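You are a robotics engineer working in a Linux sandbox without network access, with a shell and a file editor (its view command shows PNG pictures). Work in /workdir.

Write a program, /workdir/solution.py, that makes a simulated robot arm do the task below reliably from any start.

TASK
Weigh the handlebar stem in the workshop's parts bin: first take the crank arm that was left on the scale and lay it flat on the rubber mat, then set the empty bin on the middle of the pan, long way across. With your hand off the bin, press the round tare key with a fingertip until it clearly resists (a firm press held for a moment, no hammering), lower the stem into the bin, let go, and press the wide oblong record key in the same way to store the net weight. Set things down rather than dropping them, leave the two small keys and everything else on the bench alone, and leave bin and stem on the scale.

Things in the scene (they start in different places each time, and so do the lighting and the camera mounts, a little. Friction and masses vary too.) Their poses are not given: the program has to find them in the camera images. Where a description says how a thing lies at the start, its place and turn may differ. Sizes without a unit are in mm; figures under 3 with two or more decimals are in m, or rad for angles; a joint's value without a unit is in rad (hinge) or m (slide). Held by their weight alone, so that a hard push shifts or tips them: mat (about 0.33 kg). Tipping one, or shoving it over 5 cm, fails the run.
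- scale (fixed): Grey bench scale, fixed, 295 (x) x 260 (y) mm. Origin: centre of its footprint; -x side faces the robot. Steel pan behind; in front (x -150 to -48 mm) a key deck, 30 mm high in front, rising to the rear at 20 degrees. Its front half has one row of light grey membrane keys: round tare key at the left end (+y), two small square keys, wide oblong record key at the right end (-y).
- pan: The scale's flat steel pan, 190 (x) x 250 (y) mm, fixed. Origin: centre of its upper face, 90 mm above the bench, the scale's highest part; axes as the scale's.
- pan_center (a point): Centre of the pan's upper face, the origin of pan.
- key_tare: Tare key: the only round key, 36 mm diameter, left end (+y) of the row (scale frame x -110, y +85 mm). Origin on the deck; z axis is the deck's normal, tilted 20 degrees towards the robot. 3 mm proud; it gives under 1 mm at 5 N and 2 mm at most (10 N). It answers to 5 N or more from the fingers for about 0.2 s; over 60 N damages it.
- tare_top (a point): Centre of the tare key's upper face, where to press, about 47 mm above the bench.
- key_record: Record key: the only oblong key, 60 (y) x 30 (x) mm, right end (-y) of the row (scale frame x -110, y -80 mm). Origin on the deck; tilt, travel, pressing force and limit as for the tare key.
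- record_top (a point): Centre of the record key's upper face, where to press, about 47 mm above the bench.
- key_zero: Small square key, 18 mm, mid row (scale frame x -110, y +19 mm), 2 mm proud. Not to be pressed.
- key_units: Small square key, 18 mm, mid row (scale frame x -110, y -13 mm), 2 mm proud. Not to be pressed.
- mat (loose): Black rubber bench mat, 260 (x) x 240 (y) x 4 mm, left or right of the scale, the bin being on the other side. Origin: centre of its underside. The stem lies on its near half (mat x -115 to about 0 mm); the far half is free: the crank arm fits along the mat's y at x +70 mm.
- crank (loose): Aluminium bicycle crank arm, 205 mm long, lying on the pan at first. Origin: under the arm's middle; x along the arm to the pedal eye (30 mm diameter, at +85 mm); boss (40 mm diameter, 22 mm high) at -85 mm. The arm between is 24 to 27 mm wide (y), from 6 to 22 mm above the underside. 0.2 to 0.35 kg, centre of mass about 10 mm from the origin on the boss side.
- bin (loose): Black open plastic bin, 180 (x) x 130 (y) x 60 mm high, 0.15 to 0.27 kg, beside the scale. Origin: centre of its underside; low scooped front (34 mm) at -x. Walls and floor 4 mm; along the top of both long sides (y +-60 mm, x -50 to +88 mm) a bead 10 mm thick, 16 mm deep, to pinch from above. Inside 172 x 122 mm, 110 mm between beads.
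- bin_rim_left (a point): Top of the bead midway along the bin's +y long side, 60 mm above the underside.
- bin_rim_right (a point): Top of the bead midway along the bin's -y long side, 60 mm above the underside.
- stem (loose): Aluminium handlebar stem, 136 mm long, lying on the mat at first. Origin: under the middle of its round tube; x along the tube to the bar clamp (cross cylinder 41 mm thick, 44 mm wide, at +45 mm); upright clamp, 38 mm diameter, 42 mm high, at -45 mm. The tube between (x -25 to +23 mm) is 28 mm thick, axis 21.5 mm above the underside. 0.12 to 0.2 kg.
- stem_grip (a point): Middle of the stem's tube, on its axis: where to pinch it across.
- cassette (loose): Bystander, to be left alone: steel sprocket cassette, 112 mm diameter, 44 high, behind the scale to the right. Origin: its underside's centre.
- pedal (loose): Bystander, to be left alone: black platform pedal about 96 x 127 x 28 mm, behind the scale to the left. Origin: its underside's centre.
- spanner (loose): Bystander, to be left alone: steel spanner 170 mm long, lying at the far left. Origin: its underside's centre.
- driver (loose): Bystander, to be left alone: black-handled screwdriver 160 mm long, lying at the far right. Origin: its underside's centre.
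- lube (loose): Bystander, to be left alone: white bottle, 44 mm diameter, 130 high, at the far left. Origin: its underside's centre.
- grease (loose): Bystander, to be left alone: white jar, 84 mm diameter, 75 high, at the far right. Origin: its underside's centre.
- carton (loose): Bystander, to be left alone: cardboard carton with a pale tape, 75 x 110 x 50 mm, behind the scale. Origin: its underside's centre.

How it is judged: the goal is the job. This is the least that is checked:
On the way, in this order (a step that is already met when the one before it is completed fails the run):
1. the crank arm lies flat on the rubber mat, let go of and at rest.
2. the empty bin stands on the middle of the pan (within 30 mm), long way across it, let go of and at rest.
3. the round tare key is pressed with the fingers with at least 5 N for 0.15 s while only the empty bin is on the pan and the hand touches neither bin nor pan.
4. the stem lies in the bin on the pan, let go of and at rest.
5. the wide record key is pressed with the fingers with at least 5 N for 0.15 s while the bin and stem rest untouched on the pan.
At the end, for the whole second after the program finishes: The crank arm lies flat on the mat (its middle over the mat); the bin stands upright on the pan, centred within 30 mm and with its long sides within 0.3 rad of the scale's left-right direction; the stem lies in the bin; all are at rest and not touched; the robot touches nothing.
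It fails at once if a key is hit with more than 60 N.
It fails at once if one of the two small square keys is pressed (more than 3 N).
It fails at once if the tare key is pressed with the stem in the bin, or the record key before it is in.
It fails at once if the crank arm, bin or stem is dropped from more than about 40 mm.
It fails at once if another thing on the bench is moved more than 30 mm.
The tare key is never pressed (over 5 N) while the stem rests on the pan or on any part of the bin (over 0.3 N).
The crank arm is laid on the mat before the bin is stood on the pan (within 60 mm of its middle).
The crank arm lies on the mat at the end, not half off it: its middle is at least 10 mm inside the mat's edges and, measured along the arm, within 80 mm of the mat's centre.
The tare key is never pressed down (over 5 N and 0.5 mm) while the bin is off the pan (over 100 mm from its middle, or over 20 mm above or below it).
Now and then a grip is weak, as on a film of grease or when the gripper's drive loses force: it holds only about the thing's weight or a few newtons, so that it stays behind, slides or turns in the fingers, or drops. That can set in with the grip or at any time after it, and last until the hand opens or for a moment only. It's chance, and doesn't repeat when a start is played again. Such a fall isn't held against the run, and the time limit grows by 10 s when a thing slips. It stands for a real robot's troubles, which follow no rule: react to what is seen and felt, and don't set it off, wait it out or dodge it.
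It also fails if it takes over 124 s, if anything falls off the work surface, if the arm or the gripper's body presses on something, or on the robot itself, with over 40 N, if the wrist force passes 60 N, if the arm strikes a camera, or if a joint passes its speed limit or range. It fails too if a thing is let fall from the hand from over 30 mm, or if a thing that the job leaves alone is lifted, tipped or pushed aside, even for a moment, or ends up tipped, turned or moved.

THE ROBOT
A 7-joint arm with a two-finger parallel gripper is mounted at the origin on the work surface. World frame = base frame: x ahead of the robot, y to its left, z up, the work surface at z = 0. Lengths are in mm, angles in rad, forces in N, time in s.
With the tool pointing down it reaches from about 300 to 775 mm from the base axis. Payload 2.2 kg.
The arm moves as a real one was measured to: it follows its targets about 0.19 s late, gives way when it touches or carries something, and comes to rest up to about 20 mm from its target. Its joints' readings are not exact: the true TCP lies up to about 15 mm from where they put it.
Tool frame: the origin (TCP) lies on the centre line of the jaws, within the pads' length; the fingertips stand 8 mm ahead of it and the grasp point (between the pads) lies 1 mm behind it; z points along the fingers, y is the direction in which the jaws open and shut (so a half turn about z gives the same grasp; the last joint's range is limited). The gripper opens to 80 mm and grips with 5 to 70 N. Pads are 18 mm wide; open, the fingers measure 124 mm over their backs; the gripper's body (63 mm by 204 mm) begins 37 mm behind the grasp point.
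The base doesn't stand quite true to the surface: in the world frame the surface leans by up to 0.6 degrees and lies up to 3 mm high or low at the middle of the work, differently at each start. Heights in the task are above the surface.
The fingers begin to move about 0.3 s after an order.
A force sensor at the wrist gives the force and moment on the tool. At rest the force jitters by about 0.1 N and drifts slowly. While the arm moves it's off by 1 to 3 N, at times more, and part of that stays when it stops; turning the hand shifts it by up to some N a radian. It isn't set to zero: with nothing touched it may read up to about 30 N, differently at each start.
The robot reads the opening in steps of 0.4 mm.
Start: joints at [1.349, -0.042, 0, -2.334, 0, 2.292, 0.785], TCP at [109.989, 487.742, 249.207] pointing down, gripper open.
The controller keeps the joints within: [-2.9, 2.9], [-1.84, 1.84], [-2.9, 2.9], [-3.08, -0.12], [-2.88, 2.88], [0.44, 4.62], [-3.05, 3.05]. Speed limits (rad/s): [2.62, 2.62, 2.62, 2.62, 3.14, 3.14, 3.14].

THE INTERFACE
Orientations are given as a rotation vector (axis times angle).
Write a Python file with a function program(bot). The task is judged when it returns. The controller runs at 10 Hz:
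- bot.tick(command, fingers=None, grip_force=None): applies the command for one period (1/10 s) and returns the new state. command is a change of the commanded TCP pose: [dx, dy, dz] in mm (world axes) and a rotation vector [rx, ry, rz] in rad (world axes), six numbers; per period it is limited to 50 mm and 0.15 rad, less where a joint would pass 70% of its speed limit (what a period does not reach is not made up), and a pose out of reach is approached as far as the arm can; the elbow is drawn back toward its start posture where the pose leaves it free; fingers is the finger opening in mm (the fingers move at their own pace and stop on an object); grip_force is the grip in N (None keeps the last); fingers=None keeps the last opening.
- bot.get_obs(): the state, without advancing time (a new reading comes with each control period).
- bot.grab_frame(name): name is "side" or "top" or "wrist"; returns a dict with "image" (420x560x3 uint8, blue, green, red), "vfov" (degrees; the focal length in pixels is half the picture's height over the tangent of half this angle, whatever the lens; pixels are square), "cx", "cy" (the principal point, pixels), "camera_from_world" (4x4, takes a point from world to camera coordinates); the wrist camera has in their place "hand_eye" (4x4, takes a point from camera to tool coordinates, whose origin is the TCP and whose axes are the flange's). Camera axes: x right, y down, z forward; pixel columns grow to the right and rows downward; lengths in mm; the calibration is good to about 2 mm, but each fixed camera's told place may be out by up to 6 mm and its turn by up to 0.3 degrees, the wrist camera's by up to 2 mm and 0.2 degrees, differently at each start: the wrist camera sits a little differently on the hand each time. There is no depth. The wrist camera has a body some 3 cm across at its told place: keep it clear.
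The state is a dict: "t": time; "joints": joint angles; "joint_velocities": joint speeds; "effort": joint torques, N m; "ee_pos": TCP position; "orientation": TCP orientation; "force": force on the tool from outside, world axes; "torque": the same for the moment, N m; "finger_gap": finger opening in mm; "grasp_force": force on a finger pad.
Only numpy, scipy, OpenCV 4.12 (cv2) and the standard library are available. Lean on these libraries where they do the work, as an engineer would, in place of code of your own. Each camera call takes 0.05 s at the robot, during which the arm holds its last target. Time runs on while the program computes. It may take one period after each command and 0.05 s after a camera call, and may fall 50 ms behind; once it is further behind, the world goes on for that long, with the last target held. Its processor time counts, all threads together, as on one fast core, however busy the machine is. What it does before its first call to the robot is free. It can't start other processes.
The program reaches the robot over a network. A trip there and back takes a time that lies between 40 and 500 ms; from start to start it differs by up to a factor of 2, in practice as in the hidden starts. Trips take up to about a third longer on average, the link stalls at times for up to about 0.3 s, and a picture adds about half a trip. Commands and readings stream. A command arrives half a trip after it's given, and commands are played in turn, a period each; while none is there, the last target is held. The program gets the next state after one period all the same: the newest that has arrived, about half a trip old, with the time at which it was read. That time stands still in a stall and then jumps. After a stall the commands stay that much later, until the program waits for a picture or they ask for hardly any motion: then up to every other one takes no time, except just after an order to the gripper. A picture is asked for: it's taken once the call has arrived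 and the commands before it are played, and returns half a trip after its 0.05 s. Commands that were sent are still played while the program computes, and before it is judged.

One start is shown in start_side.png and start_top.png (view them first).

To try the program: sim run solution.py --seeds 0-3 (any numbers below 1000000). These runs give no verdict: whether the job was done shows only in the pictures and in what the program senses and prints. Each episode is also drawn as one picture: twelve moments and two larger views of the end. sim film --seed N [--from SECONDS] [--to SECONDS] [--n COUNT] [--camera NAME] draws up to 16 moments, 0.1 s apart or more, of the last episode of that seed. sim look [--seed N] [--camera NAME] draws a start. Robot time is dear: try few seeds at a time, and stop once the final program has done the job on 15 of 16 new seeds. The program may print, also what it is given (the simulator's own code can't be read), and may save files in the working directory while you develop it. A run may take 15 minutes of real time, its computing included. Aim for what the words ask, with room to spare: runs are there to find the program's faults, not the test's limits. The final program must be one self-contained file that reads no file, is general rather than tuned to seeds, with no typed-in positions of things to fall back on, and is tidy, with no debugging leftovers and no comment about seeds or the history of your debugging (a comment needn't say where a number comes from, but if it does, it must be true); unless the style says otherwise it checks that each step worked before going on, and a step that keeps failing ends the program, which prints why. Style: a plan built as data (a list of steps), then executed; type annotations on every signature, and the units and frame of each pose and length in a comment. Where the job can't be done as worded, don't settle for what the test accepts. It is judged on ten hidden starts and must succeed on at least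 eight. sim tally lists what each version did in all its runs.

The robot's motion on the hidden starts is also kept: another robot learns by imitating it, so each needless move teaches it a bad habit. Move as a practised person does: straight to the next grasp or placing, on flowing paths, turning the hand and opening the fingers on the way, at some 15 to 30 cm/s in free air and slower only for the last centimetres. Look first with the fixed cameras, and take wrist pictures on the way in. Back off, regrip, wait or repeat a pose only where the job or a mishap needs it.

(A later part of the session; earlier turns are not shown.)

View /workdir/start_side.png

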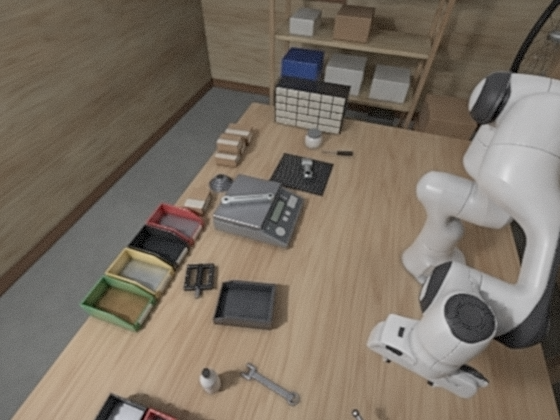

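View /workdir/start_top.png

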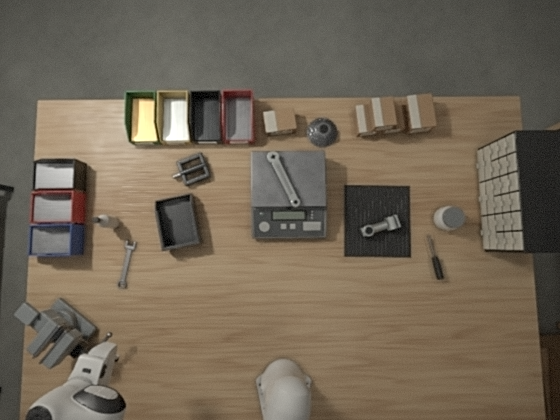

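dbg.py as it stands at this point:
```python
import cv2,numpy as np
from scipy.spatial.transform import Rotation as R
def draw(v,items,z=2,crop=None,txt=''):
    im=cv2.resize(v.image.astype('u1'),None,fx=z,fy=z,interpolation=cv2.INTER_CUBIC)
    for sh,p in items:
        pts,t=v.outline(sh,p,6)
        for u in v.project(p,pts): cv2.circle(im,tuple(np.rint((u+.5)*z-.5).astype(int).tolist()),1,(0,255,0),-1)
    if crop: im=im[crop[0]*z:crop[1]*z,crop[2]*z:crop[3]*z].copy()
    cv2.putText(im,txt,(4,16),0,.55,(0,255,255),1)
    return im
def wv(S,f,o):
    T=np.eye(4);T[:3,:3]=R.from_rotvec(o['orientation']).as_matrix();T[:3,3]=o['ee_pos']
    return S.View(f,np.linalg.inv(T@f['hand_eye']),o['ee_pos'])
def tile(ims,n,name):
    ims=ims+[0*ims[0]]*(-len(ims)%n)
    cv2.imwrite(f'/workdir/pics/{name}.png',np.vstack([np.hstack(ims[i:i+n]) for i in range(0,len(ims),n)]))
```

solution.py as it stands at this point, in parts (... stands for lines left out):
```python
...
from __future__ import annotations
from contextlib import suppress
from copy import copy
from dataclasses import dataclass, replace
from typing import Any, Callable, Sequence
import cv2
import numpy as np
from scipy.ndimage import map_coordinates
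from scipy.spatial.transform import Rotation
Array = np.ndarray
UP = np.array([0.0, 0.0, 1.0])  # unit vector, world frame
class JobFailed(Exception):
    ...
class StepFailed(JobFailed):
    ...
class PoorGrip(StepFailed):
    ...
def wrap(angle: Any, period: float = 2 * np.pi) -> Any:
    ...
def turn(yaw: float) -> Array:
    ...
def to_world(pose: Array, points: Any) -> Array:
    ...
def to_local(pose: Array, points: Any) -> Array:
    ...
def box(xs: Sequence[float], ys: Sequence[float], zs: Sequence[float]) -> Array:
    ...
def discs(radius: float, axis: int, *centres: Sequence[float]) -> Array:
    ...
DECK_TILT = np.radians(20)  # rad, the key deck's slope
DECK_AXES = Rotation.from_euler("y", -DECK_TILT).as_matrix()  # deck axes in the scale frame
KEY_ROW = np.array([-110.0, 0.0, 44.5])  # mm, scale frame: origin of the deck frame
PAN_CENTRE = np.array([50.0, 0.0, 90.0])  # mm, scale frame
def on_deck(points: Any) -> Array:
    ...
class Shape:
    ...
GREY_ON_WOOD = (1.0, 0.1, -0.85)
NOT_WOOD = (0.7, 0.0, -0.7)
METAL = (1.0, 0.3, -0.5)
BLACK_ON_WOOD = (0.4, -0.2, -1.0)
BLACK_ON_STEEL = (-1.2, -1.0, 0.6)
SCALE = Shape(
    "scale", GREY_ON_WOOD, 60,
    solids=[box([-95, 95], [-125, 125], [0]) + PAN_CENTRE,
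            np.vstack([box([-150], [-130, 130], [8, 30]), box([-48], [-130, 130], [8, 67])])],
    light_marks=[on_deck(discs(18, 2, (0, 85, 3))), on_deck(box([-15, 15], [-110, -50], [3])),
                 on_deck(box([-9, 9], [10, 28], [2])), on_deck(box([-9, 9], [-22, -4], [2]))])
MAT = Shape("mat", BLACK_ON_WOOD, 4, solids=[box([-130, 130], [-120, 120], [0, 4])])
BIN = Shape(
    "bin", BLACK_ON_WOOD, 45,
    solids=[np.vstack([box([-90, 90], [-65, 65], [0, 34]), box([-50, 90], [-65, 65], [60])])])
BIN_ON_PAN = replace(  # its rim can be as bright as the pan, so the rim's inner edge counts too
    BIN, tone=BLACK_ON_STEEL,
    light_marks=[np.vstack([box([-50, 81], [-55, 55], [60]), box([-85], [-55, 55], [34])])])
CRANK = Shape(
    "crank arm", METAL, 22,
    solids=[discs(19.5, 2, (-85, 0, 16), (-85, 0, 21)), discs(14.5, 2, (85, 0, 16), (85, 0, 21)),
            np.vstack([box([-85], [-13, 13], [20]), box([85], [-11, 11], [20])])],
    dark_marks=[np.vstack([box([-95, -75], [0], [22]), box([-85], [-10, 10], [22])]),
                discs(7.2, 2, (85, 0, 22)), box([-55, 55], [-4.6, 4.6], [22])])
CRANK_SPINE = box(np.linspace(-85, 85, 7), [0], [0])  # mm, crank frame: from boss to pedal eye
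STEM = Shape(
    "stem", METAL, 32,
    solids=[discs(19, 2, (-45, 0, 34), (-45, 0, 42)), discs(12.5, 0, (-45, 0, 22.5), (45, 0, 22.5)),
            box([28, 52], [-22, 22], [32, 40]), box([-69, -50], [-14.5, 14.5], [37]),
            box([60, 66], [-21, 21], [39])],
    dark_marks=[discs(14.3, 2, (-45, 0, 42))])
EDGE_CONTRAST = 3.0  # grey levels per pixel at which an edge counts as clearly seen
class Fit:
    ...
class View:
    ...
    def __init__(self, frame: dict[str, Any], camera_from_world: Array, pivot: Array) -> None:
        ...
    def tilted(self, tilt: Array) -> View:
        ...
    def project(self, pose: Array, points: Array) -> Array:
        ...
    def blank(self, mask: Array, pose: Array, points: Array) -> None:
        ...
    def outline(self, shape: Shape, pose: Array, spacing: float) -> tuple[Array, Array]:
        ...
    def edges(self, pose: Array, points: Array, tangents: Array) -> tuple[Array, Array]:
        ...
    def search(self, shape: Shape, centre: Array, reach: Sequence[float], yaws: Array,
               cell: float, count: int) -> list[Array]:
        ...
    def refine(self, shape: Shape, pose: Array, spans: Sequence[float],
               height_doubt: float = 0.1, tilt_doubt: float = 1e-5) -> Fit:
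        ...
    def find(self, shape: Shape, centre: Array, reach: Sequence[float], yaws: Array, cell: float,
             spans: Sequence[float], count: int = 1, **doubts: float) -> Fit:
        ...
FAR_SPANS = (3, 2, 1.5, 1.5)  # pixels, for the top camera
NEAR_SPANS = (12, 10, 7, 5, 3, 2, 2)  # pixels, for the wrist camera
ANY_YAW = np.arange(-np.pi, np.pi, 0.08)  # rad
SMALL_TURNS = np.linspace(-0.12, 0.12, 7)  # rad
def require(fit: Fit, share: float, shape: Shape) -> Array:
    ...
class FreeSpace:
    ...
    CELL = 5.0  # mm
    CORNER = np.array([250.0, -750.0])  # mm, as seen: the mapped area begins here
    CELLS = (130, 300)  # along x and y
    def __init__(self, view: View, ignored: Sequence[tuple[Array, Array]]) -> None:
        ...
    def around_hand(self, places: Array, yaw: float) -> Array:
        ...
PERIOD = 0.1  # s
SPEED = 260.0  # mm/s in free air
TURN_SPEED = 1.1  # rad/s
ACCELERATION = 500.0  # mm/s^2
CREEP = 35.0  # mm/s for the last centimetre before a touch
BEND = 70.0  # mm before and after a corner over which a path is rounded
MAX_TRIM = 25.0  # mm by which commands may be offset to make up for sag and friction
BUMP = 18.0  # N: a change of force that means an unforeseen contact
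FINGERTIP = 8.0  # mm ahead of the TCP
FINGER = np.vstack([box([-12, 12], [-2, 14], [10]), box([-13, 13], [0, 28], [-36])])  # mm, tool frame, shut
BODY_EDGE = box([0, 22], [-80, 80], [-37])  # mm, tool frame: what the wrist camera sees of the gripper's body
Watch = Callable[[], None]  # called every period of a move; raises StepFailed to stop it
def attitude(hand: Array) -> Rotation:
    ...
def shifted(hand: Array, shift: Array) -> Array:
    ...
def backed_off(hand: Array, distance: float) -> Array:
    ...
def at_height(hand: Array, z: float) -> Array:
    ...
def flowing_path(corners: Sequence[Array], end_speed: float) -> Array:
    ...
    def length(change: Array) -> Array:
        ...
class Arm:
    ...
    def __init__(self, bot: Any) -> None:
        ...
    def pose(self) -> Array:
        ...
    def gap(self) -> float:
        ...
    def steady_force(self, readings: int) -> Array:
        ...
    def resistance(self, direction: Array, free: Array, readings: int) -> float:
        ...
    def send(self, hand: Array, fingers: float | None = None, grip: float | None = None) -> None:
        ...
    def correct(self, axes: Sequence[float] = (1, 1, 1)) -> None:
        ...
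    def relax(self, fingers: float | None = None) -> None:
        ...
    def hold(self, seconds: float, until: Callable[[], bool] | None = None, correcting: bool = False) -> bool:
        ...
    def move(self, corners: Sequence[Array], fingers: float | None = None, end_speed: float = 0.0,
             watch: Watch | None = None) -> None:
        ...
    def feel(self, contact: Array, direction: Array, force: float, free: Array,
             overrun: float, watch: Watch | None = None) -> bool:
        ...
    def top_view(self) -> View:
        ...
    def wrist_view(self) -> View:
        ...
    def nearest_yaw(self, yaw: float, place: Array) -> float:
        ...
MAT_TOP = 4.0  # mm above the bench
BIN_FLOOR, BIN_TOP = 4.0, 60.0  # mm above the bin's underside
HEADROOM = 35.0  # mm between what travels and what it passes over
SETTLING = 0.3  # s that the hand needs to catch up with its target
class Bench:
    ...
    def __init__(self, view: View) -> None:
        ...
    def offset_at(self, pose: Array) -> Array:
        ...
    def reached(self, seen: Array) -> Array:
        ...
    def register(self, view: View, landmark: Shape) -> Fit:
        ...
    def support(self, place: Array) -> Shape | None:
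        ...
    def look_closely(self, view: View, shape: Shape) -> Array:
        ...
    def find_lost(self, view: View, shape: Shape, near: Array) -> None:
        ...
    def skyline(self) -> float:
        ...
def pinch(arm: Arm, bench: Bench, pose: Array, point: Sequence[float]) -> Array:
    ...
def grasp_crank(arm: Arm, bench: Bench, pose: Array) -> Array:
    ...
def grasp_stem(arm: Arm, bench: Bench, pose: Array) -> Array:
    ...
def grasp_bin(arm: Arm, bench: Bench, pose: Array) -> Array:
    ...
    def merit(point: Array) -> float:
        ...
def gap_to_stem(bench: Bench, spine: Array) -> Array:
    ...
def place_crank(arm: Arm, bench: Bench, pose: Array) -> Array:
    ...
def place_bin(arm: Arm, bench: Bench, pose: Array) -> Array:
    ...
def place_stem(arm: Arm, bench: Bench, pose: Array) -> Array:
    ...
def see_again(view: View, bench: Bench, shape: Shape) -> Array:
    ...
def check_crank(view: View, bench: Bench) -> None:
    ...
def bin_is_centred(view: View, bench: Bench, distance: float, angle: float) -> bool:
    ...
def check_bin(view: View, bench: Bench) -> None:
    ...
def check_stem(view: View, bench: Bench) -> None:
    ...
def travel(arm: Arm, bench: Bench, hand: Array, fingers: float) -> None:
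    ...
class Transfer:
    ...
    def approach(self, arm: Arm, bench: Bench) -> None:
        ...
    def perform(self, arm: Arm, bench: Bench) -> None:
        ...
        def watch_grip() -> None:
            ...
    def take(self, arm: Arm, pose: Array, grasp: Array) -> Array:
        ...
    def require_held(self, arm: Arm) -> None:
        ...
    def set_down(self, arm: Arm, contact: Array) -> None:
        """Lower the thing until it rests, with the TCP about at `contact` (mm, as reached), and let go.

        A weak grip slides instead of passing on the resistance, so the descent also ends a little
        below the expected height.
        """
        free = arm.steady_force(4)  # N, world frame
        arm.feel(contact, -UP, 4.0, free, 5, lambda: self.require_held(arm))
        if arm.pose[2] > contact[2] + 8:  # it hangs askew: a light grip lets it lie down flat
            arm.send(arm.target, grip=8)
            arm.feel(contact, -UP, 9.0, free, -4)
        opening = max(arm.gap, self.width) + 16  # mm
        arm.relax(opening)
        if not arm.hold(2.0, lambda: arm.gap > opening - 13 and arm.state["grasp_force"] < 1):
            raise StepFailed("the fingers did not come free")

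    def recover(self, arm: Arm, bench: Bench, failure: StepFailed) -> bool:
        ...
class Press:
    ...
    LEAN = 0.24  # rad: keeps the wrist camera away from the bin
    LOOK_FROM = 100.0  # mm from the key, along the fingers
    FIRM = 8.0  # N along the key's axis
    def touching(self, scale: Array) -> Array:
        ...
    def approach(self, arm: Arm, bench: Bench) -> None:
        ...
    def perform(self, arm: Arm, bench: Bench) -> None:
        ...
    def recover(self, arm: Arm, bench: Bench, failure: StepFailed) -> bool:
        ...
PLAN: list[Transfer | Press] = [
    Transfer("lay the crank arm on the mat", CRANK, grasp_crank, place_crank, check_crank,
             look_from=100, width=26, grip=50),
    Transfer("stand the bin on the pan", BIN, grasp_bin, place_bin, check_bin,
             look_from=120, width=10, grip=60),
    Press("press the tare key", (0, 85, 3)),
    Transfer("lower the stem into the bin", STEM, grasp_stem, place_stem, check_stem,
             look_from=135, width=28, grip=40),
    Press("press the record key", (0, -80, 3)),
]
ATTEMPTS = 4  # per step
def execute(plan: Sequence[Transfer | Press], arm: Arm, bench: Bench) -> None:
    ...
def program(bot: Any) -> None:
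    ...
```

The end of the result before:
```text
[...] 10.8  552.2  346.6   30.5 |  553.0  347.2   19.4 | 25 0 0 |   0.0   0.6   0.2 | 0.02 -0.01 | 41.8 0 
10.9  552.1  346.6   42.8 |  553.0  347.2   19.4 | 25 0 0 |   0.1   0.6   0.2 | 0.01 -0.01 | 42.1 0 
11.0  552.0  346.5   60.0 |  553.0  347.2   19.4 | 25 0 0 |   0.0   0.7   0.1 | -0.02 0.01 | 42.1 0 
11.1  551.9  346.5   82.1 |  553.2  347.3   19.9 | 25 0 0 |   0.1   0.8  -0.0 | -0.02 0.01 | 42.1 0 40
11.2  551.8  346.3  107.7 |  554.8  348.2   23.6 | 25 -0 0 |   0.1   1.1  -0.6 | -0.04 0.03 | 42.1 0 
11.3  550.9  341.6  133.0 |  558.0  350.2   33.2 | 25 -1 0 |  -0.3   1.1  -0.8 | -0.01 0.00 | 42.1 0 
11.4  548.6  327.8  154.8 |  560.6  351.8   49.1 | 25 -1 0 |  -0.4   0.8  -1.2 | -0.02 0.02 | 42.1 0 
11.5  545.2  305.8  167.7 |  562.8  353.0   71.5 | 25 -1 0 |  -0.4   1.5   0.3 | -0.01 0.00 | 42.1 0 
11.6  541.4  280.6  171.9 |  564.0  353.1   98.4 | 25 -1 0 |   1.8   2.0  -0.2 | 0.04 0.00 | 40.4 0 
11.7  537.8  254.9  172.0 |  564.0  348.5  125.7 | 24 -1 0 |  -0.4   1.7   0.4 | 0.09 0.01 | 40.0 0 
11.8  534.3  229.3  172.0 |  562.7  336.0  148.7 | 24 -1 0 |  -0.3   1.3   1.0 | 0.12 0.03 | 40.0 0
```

```bash
cd /workdir; sed -i 's/arm.gap > opening - 13 and arm.state\["grasp_force"\] < 1/arm.gap > opening - 12/; s/the fingers did not come free/the fingers did not open/' solution.py; awk 'length>120' solution.py; sed -n '1,/^class Bench/p' solution.py | sed -n '/^FAR_SPANS/,$p'; sim run solution.py --seeds 200-207 | grep -v drawn
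```

```text
FAR_SPANS = (3, 2, 1.5, 1.5)  # pixels, for the top camera
NEAR_SPANS = (12, 10, 7, 5, 3, 2, 2)  # pixels, for the wrist camera
ANY_YAW = np.arange(-np.pi, np.pi, 0.08)  # rad
SMALL_TURNS = np.linspace(-0.12, 0.12, 7)  # rad


def require(fit: Fit, share: float, shape: Shape) -> Array:
    """The fitted pose (mm, rad), provided that this share of the outline was seen."""
    if fit.seen < share:
        raise StepFailed(f"the {shape.name} cannot be made out in the picture")
    return fit.pose


class FreeSpace:
    """How far each place on the bench is from anything bulky, from a top picture."""
    CELL = 5.0  # mm
    CORNER = np.array([250.0, -750.0])  # mm, as seen: the mapped area begins here
    CELLS = (130, 300)  # along x and y

    def __init__(self, view: View, ignored: Sequence[tuple[Array, Array]]) -> None:
        """Each of `ignored` is a pose as seen and points (mm, its frame) round what does not count."""
        blue, _, red = cv2.split(cv2.GaussianBlur(view.image, (0, 0), 1))
        warmth = (red - blue) / (red + blue + 60)
        taken = (warmth < 0.6 * np.percentile(warmth, 70)).astype(np.uint8)
        for pose, points in ignored:
            view.blank(taken, pose, points)
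        plan_to_image = view.projection @ np.array(
            [[self.CELL, 0, self.CORNER[0]], [0, self.CELL, self.CORNER[1]], [0, 0, 50], [0, 0, 1]])
        plan = cv2.warpPerspective(taken, plan_to_image, self.CELLS, flags=cv2.WARP_INVERSE_MAP)
        bulky = cv2.morphologyEx(plan, cv2.MORPH_OPEN, cv2.getStructuringElement(cv2.MORPH_ELLIPSE, (7, 7)))
        outside, inside = (cv2.distanceTransform(mask, cv2.DIST_L2, 5) for mask in (1 - bulky, bulky))
        self.distance = self.CELL * (outside - inside)  # mm

    def around_hand(self, places: Array, yaw: float) -> Array:
        """Room (mm) round the gripper's body with the TCP over each place (mm, as seen) at a yaw (rad)."""
        spine = box([0], np.linspace(-76, 76, 5), [0]) @ turn(yaw).T  # mm from the TCP
        cells = ((places[..., None, :2] + spine[:, :2]) - self.CORNER) / self.CELL
        return map_coordinates(self.distance, [cells[..., 1], cells[..., 0]], order=1, mode="nearest").min(-1) - 32


# ---------------------------------------------------------------- the arm
# A hand pose is [x, y, z, yaw, lean, roll]: the TCP in mm as reached, then in rad the heading
# of the tool's x axis and how far the fingers point forward and to the left of straight down.

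PERIOD = 0.1  # s
SPEED = 260.0  # mm/s in free air
TURN_SPEED = 1.1  # rad/s
ACCELERATION = 500.0  # mm/s^2
CREEP = 35.0  # mm/s for the last centimetre before a touch
BEND = 70.0  # mm before and after a corner over which a path is rounded
MAX_TRIM = 25.0  # mm by which commands may be offset to make up for sag and friction
BUMP = 18.0  # N: a change of force that means an unforeseen contact
FINGERTIP = 8.0  # mm ahead of the TCP
FINGER = np.vstack([box([-12, 12], [-2, 14], [10]), box([-13, 13], [0, 28], [-36])])  # mm, tool frame, shut
BODY_EDGE = box([0, 22], [-80, 80], [-37])  # mm, tool frame: what the wrist camera sees of the gripper's body

Watch = Callable[[], None]  # called every period of a move; raises StepFailed to stop it


def attitude(hand: Array) -> Rotation:
    """The tool's orientation (world frame) at a hand pose."""
    return Rotation.from_euler("ZYX", [hand[3], -hand[4], np.pi + hand[5]])


def shifted(hand: Array, shift: Array) -> Array:
    """The hand pose moved by `shift` (mm, world frame)."""
    return np.r_[hand[:3] + shift, hand[3:]]


def backed_off(hand: Array, distance: float) -> Array:
    """The hand pose drawn back along its fingers by `distance` (mm)."""
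    return shifted(hand, -distance * attitude(hand).apply(UP))


def at_height(hand: Array, z: float) -> Array:
    """The hand pose moved straight up or down to height `z` (mm, as reached)."""
    return shifted(hand, (z - hand[2]) * UP)


def flowing_path(corners: Sequence[Array], end_speed: float) -> Array:
    """One hand pose per period along the rounded corners, arriving at `end_speed` (mm/s)."""
    def length(change: Array) -> Array:
        return np.maximum(np.linalg.norm(change[..., :3], axis=-1),
                          np.linalg.norm(change[..., 3:], axis=-1) * SPEED / TURN_SPEED) + 1e-6

    t = np.linspace(0, 1, 20)[:, None]
    pieces = [corners[0]]
    for i in range(1, len(corners) - 1):
        back, ahead = corners[i - 1] - corners[i], corners[i + 1] - corners[i]
        back = back * min(BEND / length(back), 1 if i == 1 else 0.5)
        ahead = ahead * min(BEND / length(ahead), 1 if i == len(corners) - 2 else 0.5)
        pieces.append(corners[i] + (1 - t) ** 2 * back + t ** 2 * ahead)
    curve = np.vstack([*pieces, corners[-1]])
    arc = np.r_[0, np.cumsum(length(np.diff(curve, axis=0)))]  # mm
    s = np.linspace(0, arc[-1], 400)
    speed = np.minimum(SPEED, np.sqrt(np.minimum(2 * ACCELERATION * s, 2 * ACCELERATION * s[::-1] + end_speed ** 2)))
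    times = np.r_[0, np.cumsum(2 * np.diff(s) / (speed[1:] + speed[:-1]))]
    reached = np.interp(np.linspace(0, times[-1], int(np.ceil(times[-1] / PERIOD)) + 1)[1:], times, s)
    return np.stack([np.interp(reached, arc, column) for column in curve.T], axis=1)


class Arm:
    """Streams hand poses to the robot, trimmed so that the hand really gets there."""

    def __init__(self, bot: Any) -> None:
        self.bot = bot
        self.state = bot.get_obs()
        self.target = np.r_[self.pose, 0, 0]  # the hand pose last asked for
        self.trim = np.zeros(3)  # mm, world frame, added to the target
        self.lag = 4.0  # periods from a command to the reading that shows it
        self.sent = [self.state["ee_pos"]] * 12  # mm, world frame: the last positions commanded
        self.sent_attitude = Rotation.from_rotvec(self.state["orientation"])
        self.forces = [self.state["force"]]  # N, world frame, one per reading
        self.idle_force = self.state["force"]  # N, world frame: the reading with nothing touched
        self.fresh = True  # whether the last period brought a new reading

    @property
    def pose(self) -> Array:
        """The TCP's last read [x, y, z, yaw] (mm, rad, as reached)."""
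        x_axis = Rotation.from_rotvec(self.state["orientation"]).apply([1, 0, 0])
        return np.r_[self.state["ee_pos"], np.arctan2(x_axis[1], x_axis[0])]

    @property
    def gap(self) -> float:
        """The fingers' opening (mm)."""
        return self.state["finger_gap"]

    def steady_force(self, readings: int) -> Array:
        """Median of the last force readings (N, world frame)."""
        return np.median(self.forces[-readings:], axis=0)

    def resistance(self, direction: Array, free: Array, readings: int) -> float:
        """The least force (N) against a unit direction in the last readings, beyond the `free` force."""
        return min((free - force) @ direction for force in self.forces[-readings:])

    def send(self, hand: Array, fingers: float | None = None, grip: float | None = None) -> None:
        """Command a hand pose for one period, and perhaps an opening (mm) and a grip (N)."""
        position, goal, before = hand[:3] + self.trim, attitude(hand), self.state["t"]
        command = np.r_[position - self.sent[-1], (goal * self.sent_attitude.inv()).as_rotvec()]
        self.state = self.bot.tick(command, fingers=fingers, grip_force=grip)
        self.target, self.sent, self.sent_attitude = hand, [*self.sent[1:], position], goal
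        self.fresh = self.state["t"] > before + PERIOD / 2
        if self.fresh:
            self.forces.append(self.state["force"])

    def correct(self, axes: Sequence[float] = (1, 1, 1)) -> None:
        """Learn the lag from fast motion, and the trim along those world axes that move slowly."""
        if not self.fresh:
            return
        sent = np.array(self.sent[::-1])
        k = int(self.lag)
        step = sent[k] - sent[k + 1]  # mm per period
        error = self.state["ee_pos"] - (sent[k] - (self.lag - k) * step)  # mm
        if np.linalg.norm(step) > 0.7 * SPEED * PERIOD:
            self.lag = float(np.clip(self.lag - 0.25 * error @ step / (step @ step), 2, 9))
        pace = np.abs(np.diff(sent[:k + 2], axis=0)).max(0) / PERIOD  # mm/s
        gain = 0.25 * np.asarray(axes) / (1 + (pace / 60) ** 4)
        self.trim = np.clip(self.trim - gain * (error + self.trim), -MAX_TRIM, MAX_TRIM)

    def relax(self, fingers: float | None = None) -> None:
        """Stop pushing: make the place where the hand is its target, and perhaps order an opening (mm)."""
        self.trim = np.zeros(3)
        self.send(np.r_[self.pose[:3] + UP, self.target[3:]], fingers)

    def hold(self, seconds: float, until: Callable[[], bool] | None = None, correcting: bool = False) -> bool:
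        """Keep the target for at most this long; says whether the condition came true."""
        for _ in range(round(seconds / PERIOD)):
            if until and until():
                return True
            self.send(self.target)
            if correcting:
                self.correct()
        return False

    def move(self, corners: Sequence[Array], fingers: float | None = None, end_speed: float = 0.0,
             watch: Watch | None = None) -> None:
        """Flow through hand poses; the fingers get their opening (mm) once clear of the start."""
        allowed = BUMP + np.linalg.norm(self.state["force"] - self.idle_force)  # N
        path = flowing_path([self.target, *corners], end_speed)
        clear = min(np.sum(np.linalg.norm(path[:, :3] - self.target[:3], axis=1) < 40), len(path) - 1)
        for i, hand in enumerate(path):
            self.send(hand, fingers if i == clear else None)
            self.correct()
            if watch:
                watch()
            if np.linalg.norm(self.state["force"] - self.idle_force) > allowed:
                self.relax()
                raise StepFailed("the hand met something on its way")

    def feel(self, contact: Array, direction: Array, force: float, free: Array,
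             overrun: float, watch: Watch | None = None) -> bool:
        """Creep along a unit direction until resisted with `force` (N) beyond the `free` reading.

        The hand slows further at the point of expected `contact` (mm, as reached), and gives up
        when it has got `overrun` mm beyond it. Says whether it was resisted.
        """
        while self.resistance(direction, free, 2) < force:
            past = (self.target[:3] - contact) @ direction  # mm
            short = (contact - self.pose[:3]) @ direction  # mm
            if -short > overrun or past > overrun + 35:
                return False
            step = PERIOD * (CREEP if past < 6 or short > 7 else CREEP / 2)
            self.send(shifted(self.target, step * direction))
            if short > 2 and self.resistance(direction, free, 1) < 2:
                self.correct((1, 1, 0))
            if watch:
                watch()
        return True

    def top_view(self) -> View:
        """A picture from the top camera; poses found in it are as seen."""
        frame = self.bot.grab_frame("top")
        return View(frame, frame["camera_from_world"], np.zeros(3))

    def wrist_view(self) -> View:
        """A picture from the wrist camera, with the hand at rest; poses found in it are as reached."""
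        frame = self.bot.grab_frame("wrist")
        self.state = self.bot.get_obs()
        self.idle_force = self.state["force"]
        self.sent = [self.sent[-1]] * len(self.sent)
        tcp, orientation = self.state["ee_pos"], Rotation.from_rotvec(self.state["orientation"])
        if (orientation * self.sent_attitude.inv()).magnitude() > 0.08:  # the controller cut a turn short
            self.sent_attitude = orientation
        world_from_tool = np.eye(4)
        world_from_tool[:3, :3], world_from_tool[:3, 3] = orientation.as_matrix(), tcp
        view = View(frame, np.linalg.inv(world_from_tool @ frame["hand_eye"]), tcp)
        finger = FINGER + [0, self.gap / 2, 0]
        for part in (finger, finger * [1, -1, 1], BODY_EDGE):
            view.blank(view.unhidden, np.zeros(4), orientation.apply(part) + tcp)
        return view

    def nearest_yaw(self, yaw: float, place: Array) -> float:
        """Of a yaw and its half turns (rad), the one with the least turning there and back to ahead.

        Only those count that the last joint allows with the hand at `place` (mm).
        """
        bearing = np.arctan2(place[1], place[0])
        options = [a for a in wrap(yaw, np.pi) + np.pi * np.arange(-1, 2) if -2.0 < a - bearing < 3.4]
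        return min(options, key=lambda a: abs(a - self.target[3]) + abs(a))


# ---------------------------------------------------------------- the bench

MAT_TOP = 4.0  # mm above the bench
BIN_FLOOR, BIN_TOP = 4.0, 60.0  # mm above the bin's underside
HEADROOM = 35.0  # mm between what travels and what it passes over
SETTLING = 0.3  # s that the hand needs to catch up with its target


class Bench:
seed 200: ran (43.7 s, 0.38 s of it while the program computed)
  peaks (forces smoothed over 0.04 s; joint_speed as a share of its limit): {'wrist_N': 20.8, 'joint_speed': 0.56}
  printed:
    The stem is weighed.
seed 201: ran (43.97 s, 0.3 s of it while the program computed)
  peaks (forces smoothed over 0.04 s; joint_speed as a share of its limit): {'wrist_N': 19.93, 'joint_speed': 0.49}
  printed:
    The stem is weighed.
seed 202: ran (43.33 s, 0.34 s of it while the program computed)
  peaks (forces smoothed over 0.04 s; joint_speed as a share of its limit): {'wrist_N': 16.27, 'joint_speed': 0.57}
  printed:
    The stem is weighed.
seed 203: ran (43.17 s, 0.2 s of it while the program computed)
  peaks (forces smoothed over 0.04 s; joint_speed as a share of its limit): {'wrist_N': 19.69, 'joint_speed': 0.46}
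  printed:
    The stem is weighed.
seed 204: ran (43.68 s, 0.28 s of it while the program computed)
  peaks (forces smoothed over 0.04 s; joint_speed as a share of its limit): {'wrist_N': 21.49, 'joint_speed': 0.63}
  printed:
    The stem is weighed.
seed 205: ran (44.77 s, 0.34 s of it while the program computed)
  peaks (forces smoothed over 0.04 s; joint_speed as a share of its limit): {'wrist_N': 19.83, 'joint_speed': 0.6}
  printed:
    The stem is weighed.
seed 206: ran (42.09 s, 0.35 s of it while the program computed)
  peaks (forces smoothed over 0.04 s; joint_speed as a share of its limit): {'wrist_N': 20.48, 'joint_speed': 0.52}
  printed:
    The stem is weighed.
seed 207: ran (44.34 s, 0.38 s of it while the program computed)
  peaks (forces smoothed over 0.04 s; joint_speed as a share of its limit): {'wrist_N': 20.11, 'joint_speed': 0.56}
  printed:
    The stem is weighed.
8 run
```

```bash
cd /workdir; cat > ends.py <<'E'
import sys,glob
from dbg import *
ims=[]
for s in range(int(sys.argv[1]),int(sys.argv[2])+1):
    im=cv2.imread(sorted(glob.glob(f'pics/film_*_{s}.png'))[-1])[675+100:675+330,600+90:600+530]
    im=cv2.resize(im,None,fx=2,fy=2,interpolation=cv2.INTER_CUBIC);cv2.putText(im,str(s),(5,450),0,.8,(0,255,0),2);ims.append(im)
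tile(ims,2,'a')
E
python3 ends.py 200 207; sim film --seed 204 --from 19.5 --to 42 --n 16 --camera wrist; cp $(ls -t pics/part*204.png|head -1) pics/b.png
```

View /workdir/pics/a.png

View /workdir/pics/b.png

```text
picture: /workdir/pics/part_2_204.png
```

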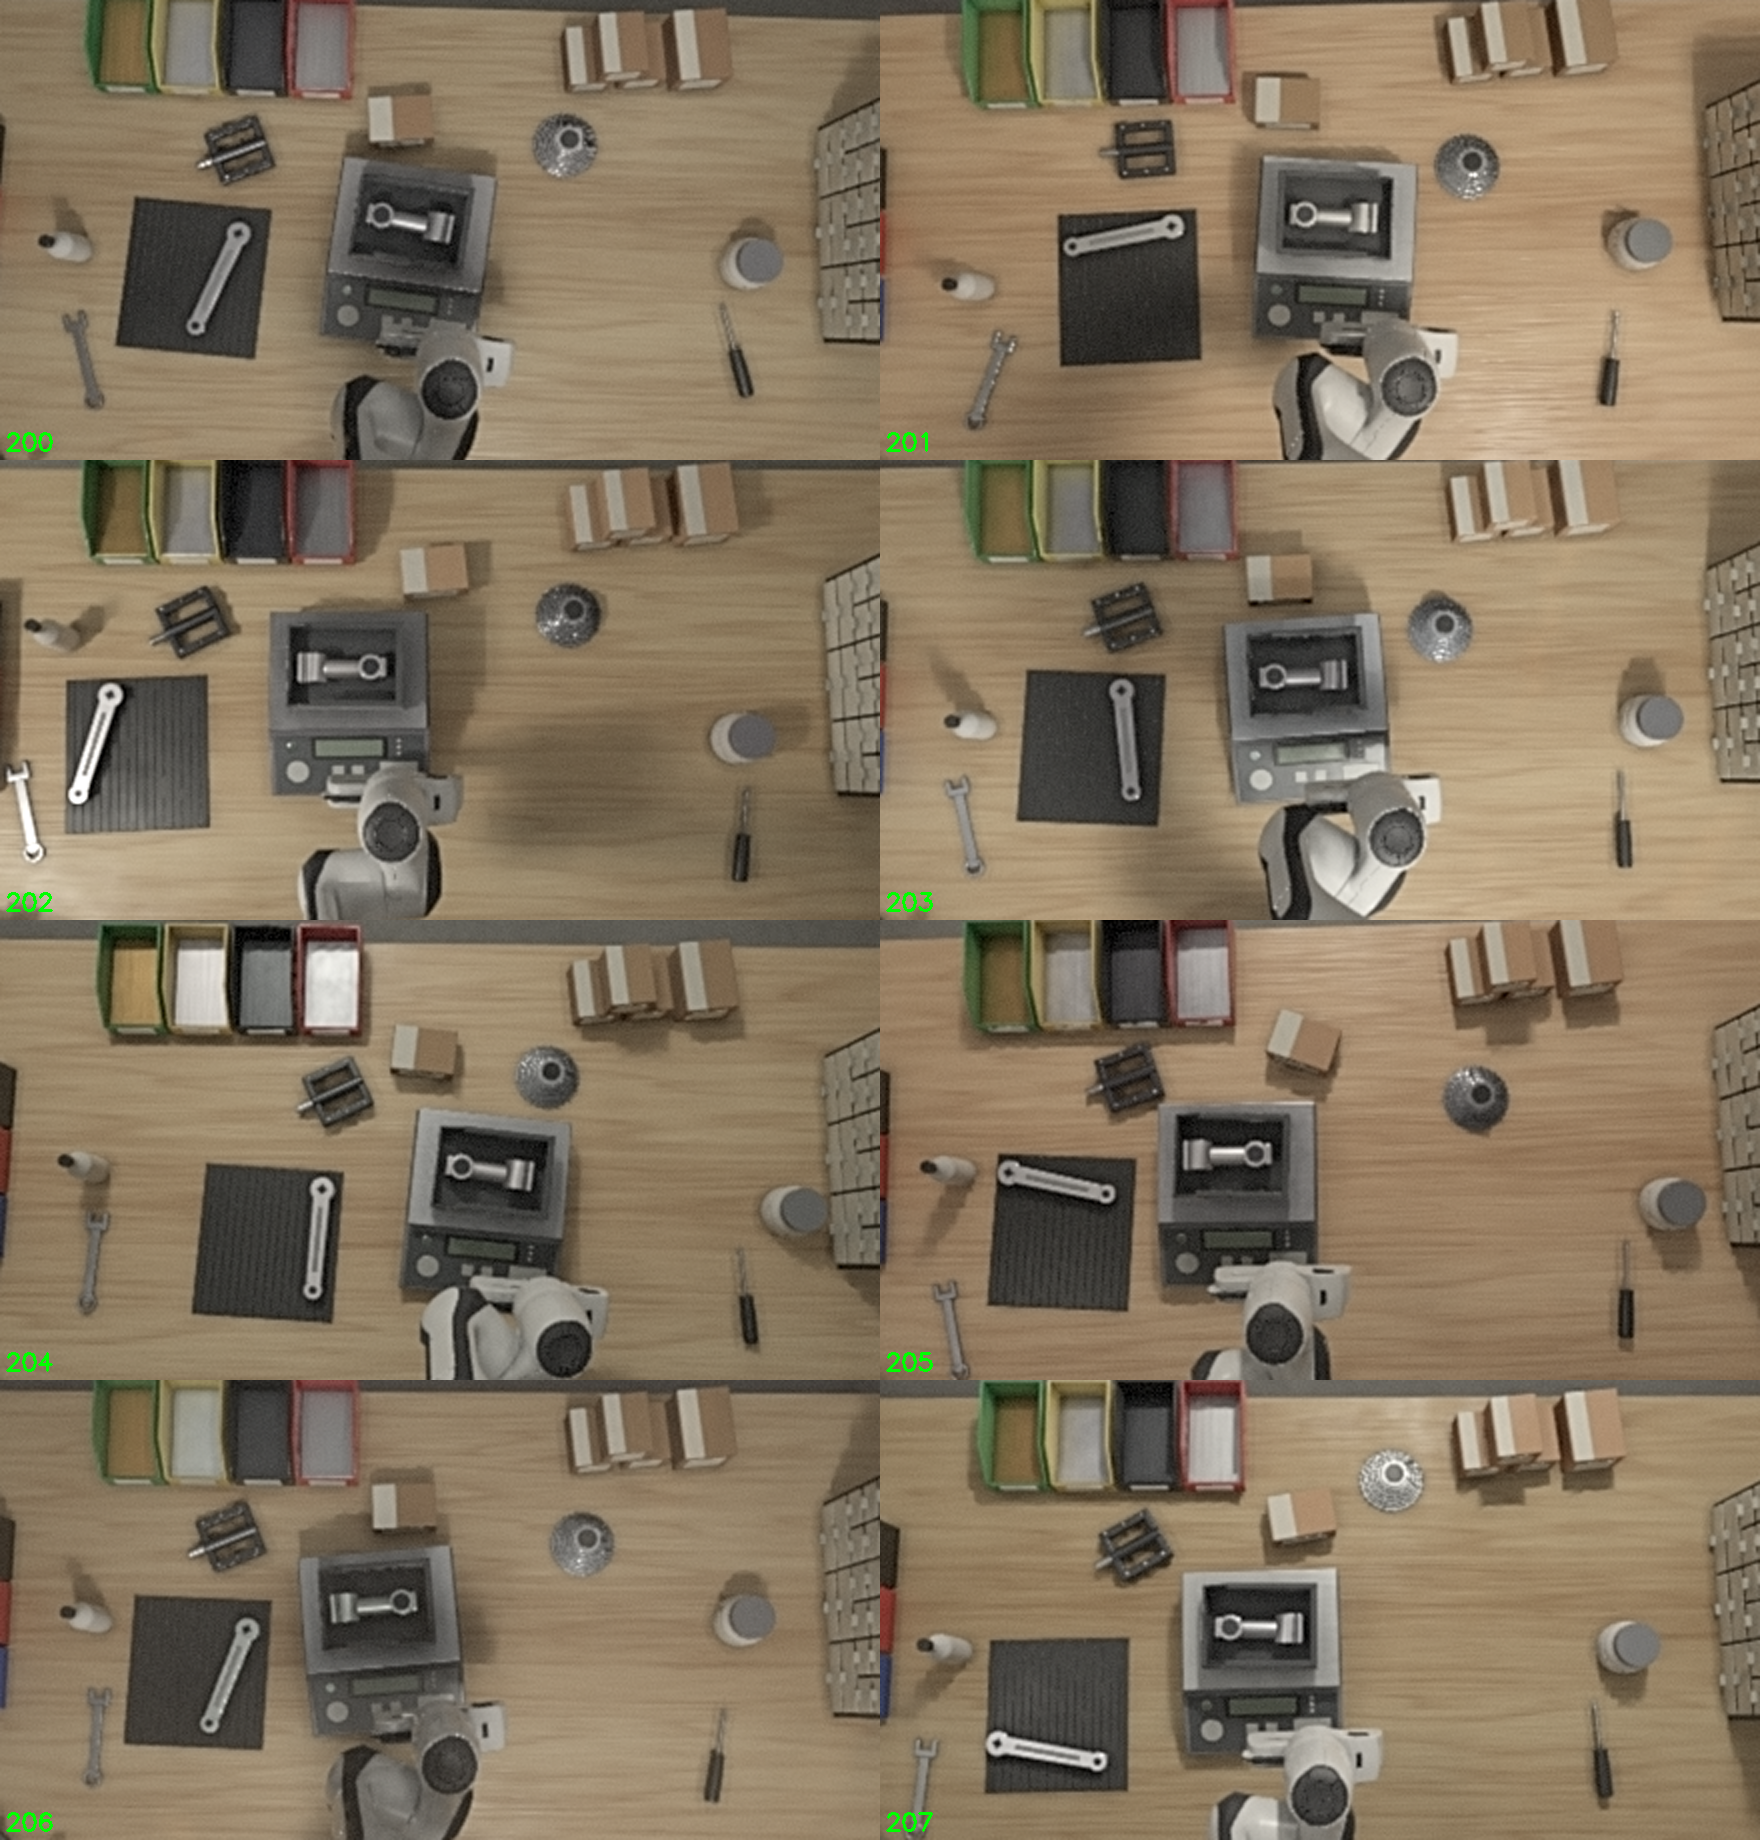

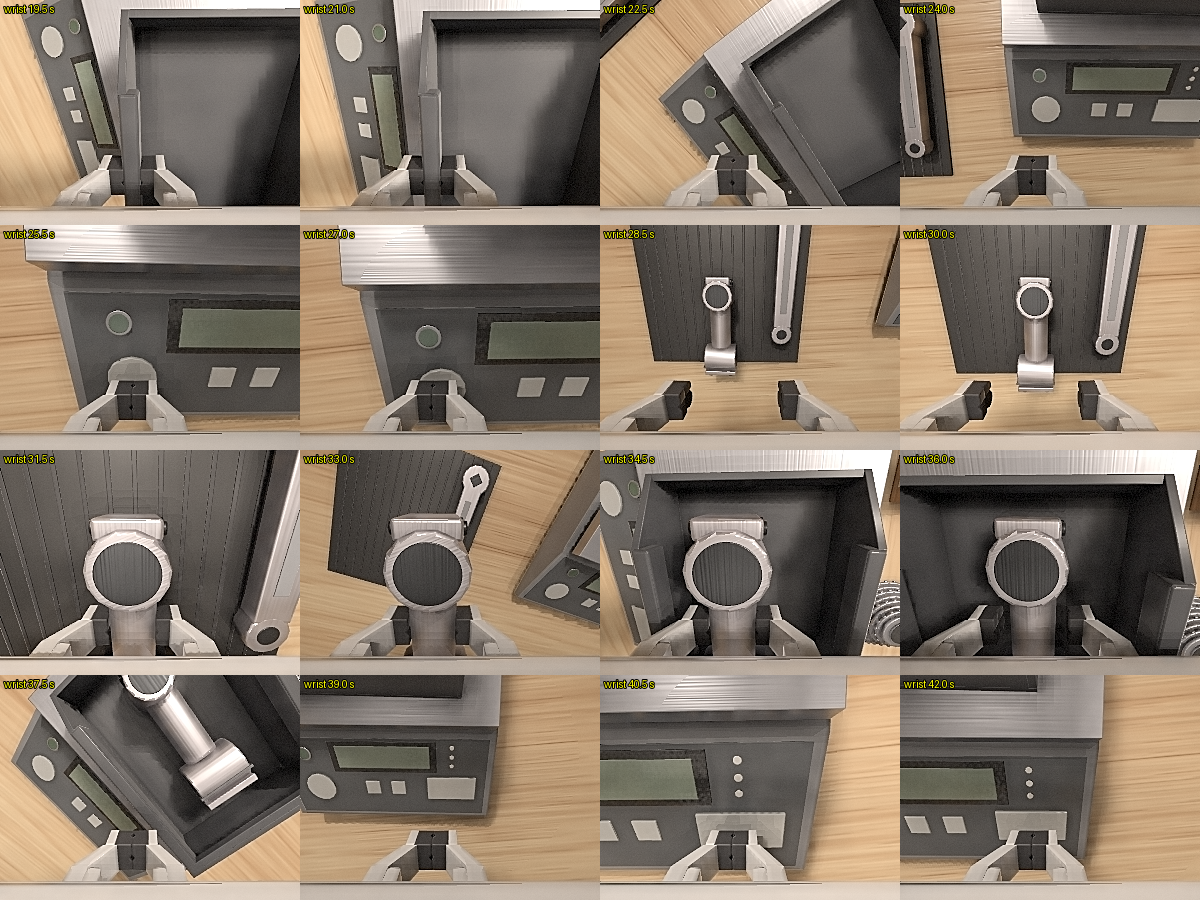

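```bash
cd /workdir; sim run solution.py --seeds 208-215 | grep -v drawn | sed 's/peaks.*limit)://'; python3 ends.py 208 215; sim tally | tail -20
```

View /workdir/pics/a.png

```text
seed 208: ran (47.93 s, 0.34 s of it while the program computed)
   {'wrist_N': 17.86, 'joint_speed': 0.6}
  printed:
    Could not lay the crank arm on the mat: the grip on the crank arm gave way.
    The stem is weighed.
seed 209: ran (45.22 s, 0.29 s of it while the program computed)
   {'wrist_N': 18.9, 'joint_speed': 0.4}
  printed:
    The stem is weighed.
seed 210: ran (44.23 s, 0.33 s of it while the program computed)
   {'wrist_N': 15.06, 'joint_speed': 0.53}
  printed:
    The stem is weighed.
seed 211: ran (45.81 s, 0.33 s of it while the program computed)
   {'wrist_N': 23.79, 'joint_speed': 0.48}
  printed:
    The stem is weighed.
seed 212: ran (48.01 s, 0.28 s of it while the program computed)
   {'wrist_N': 20.51, 'joint_speed': 0.47}
  printed:
    The stem is weighed.
seed 213: ran (42.68 s, 0.31 s of it while the program computed)
   {'wrist_N': 15.91, 'joint_speed': 0.56}
  printed:
    The stem is weighed.
seed 214: ran (46.22 s, 0.38 s of it while the program computed)
   {'wrist_N': 20.98, 'joint_speed': 0.38}
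  printed:
    The stem is weighed.
seed 215: ran (43.23 s, 0.37 s of it while the program computed)
   {'wrist_N': 19.99, 'joint_speed': 0.55}
  printed:
    The stem is weighed.
8 run
version 1, probe0.py: 2 runs, on seeds 0-1; peak wrist force 0 N, highest fall 0 mm, largest shift of a thing to be left alone 0 mm
version 2, probe0.py: 18 runs, on seeds 2-19; peak wrist force 0 N, highest fall 0 mm, largest shift of a thing to be left alone 0 mm
version 3, probe1.py: 2 runs, on seeds 0-1; peak wrist force 2 N, highest fall 0 mm, largest shift of a thing to be left alone 0 mm
version 4, harness.py: 1 runs, on seeds 0; peak wrist force 18 N, highest fall 0 mm, largest shift of a thing to be left alone 0 mm
version 5, harness.py: 5 runs, on seeds 1-4,102; peak wrist force 24 N, highest fall 0 mm, largest shift of a thing to be left alone 0 mm
version 6, inject.py: 3 runs, on seeds 5-7; peak wrist force 27 N, highest fall 140 mm, largest shift of a thing to be left alone 20 mm
version 7, inject.py: 3 runs, on seeds 6,8-9; peak wrist force 18 N, highest fall 83 mm, largest shift of a thing to be left alone 0 mm
version 8, solution.py: 4 runs, on seeds 100-103; peak wrist force 23 N, highest fall 0 mm, largest shift of a thing to be left alone 0 mm
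version 9, solution.py as it stands: 16 runs, on seeds 200-215; peak wrist force 24 N, highest fall 0 mm, largest shift of a thing to be left alone 0 mm
```

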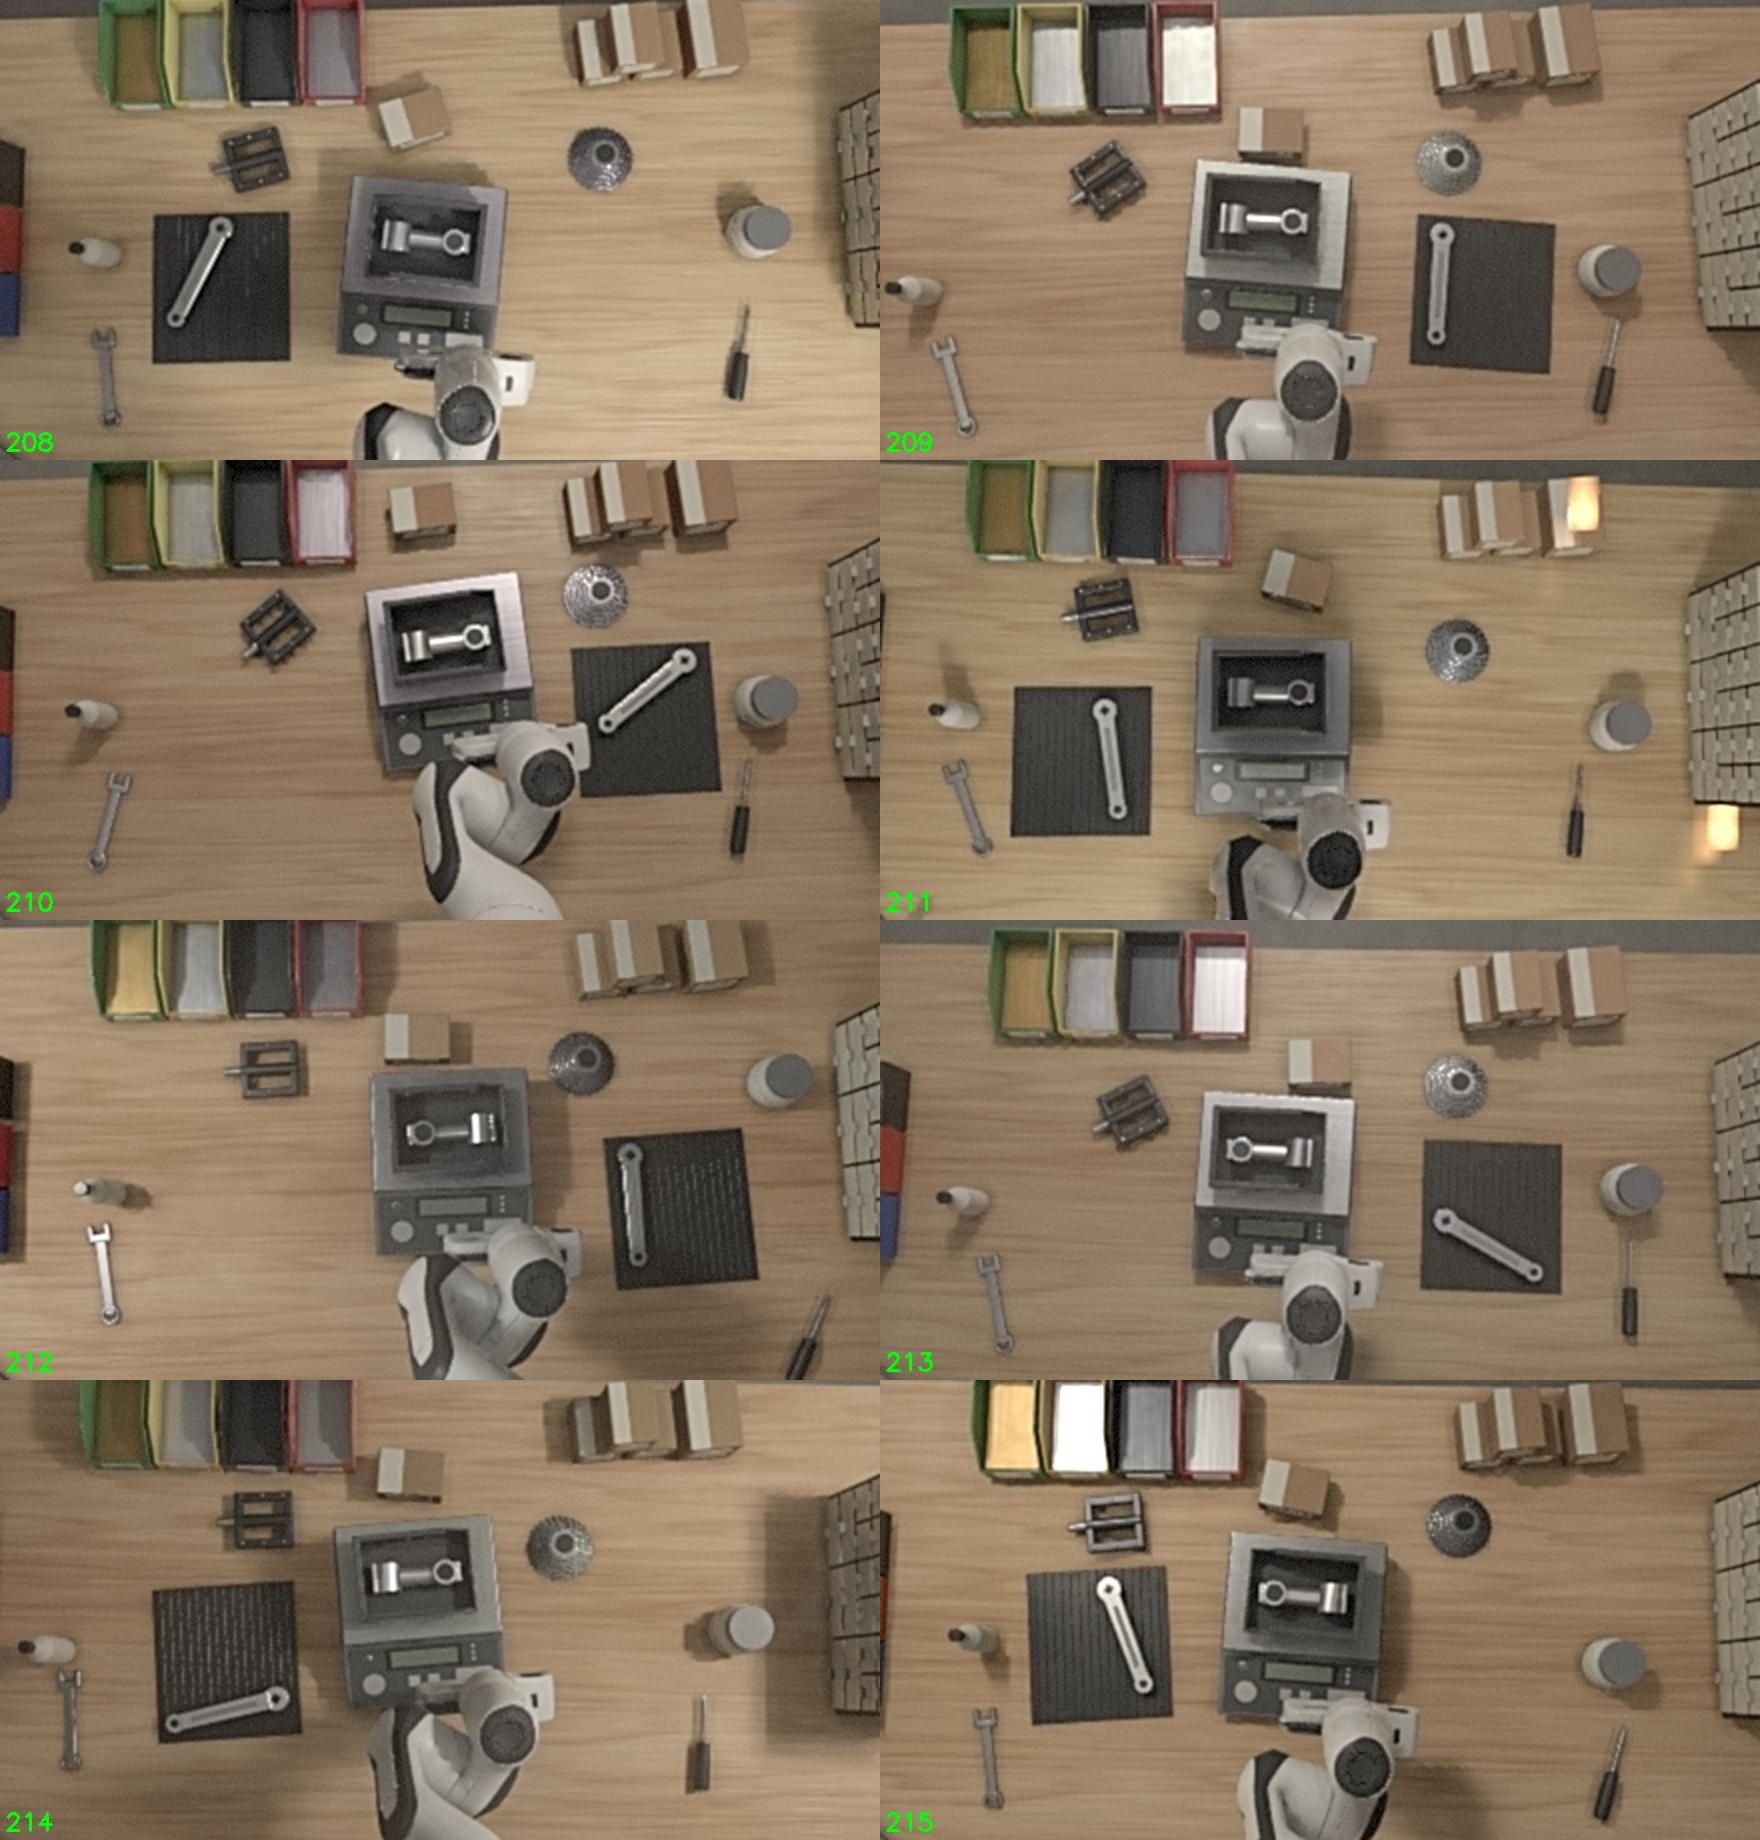

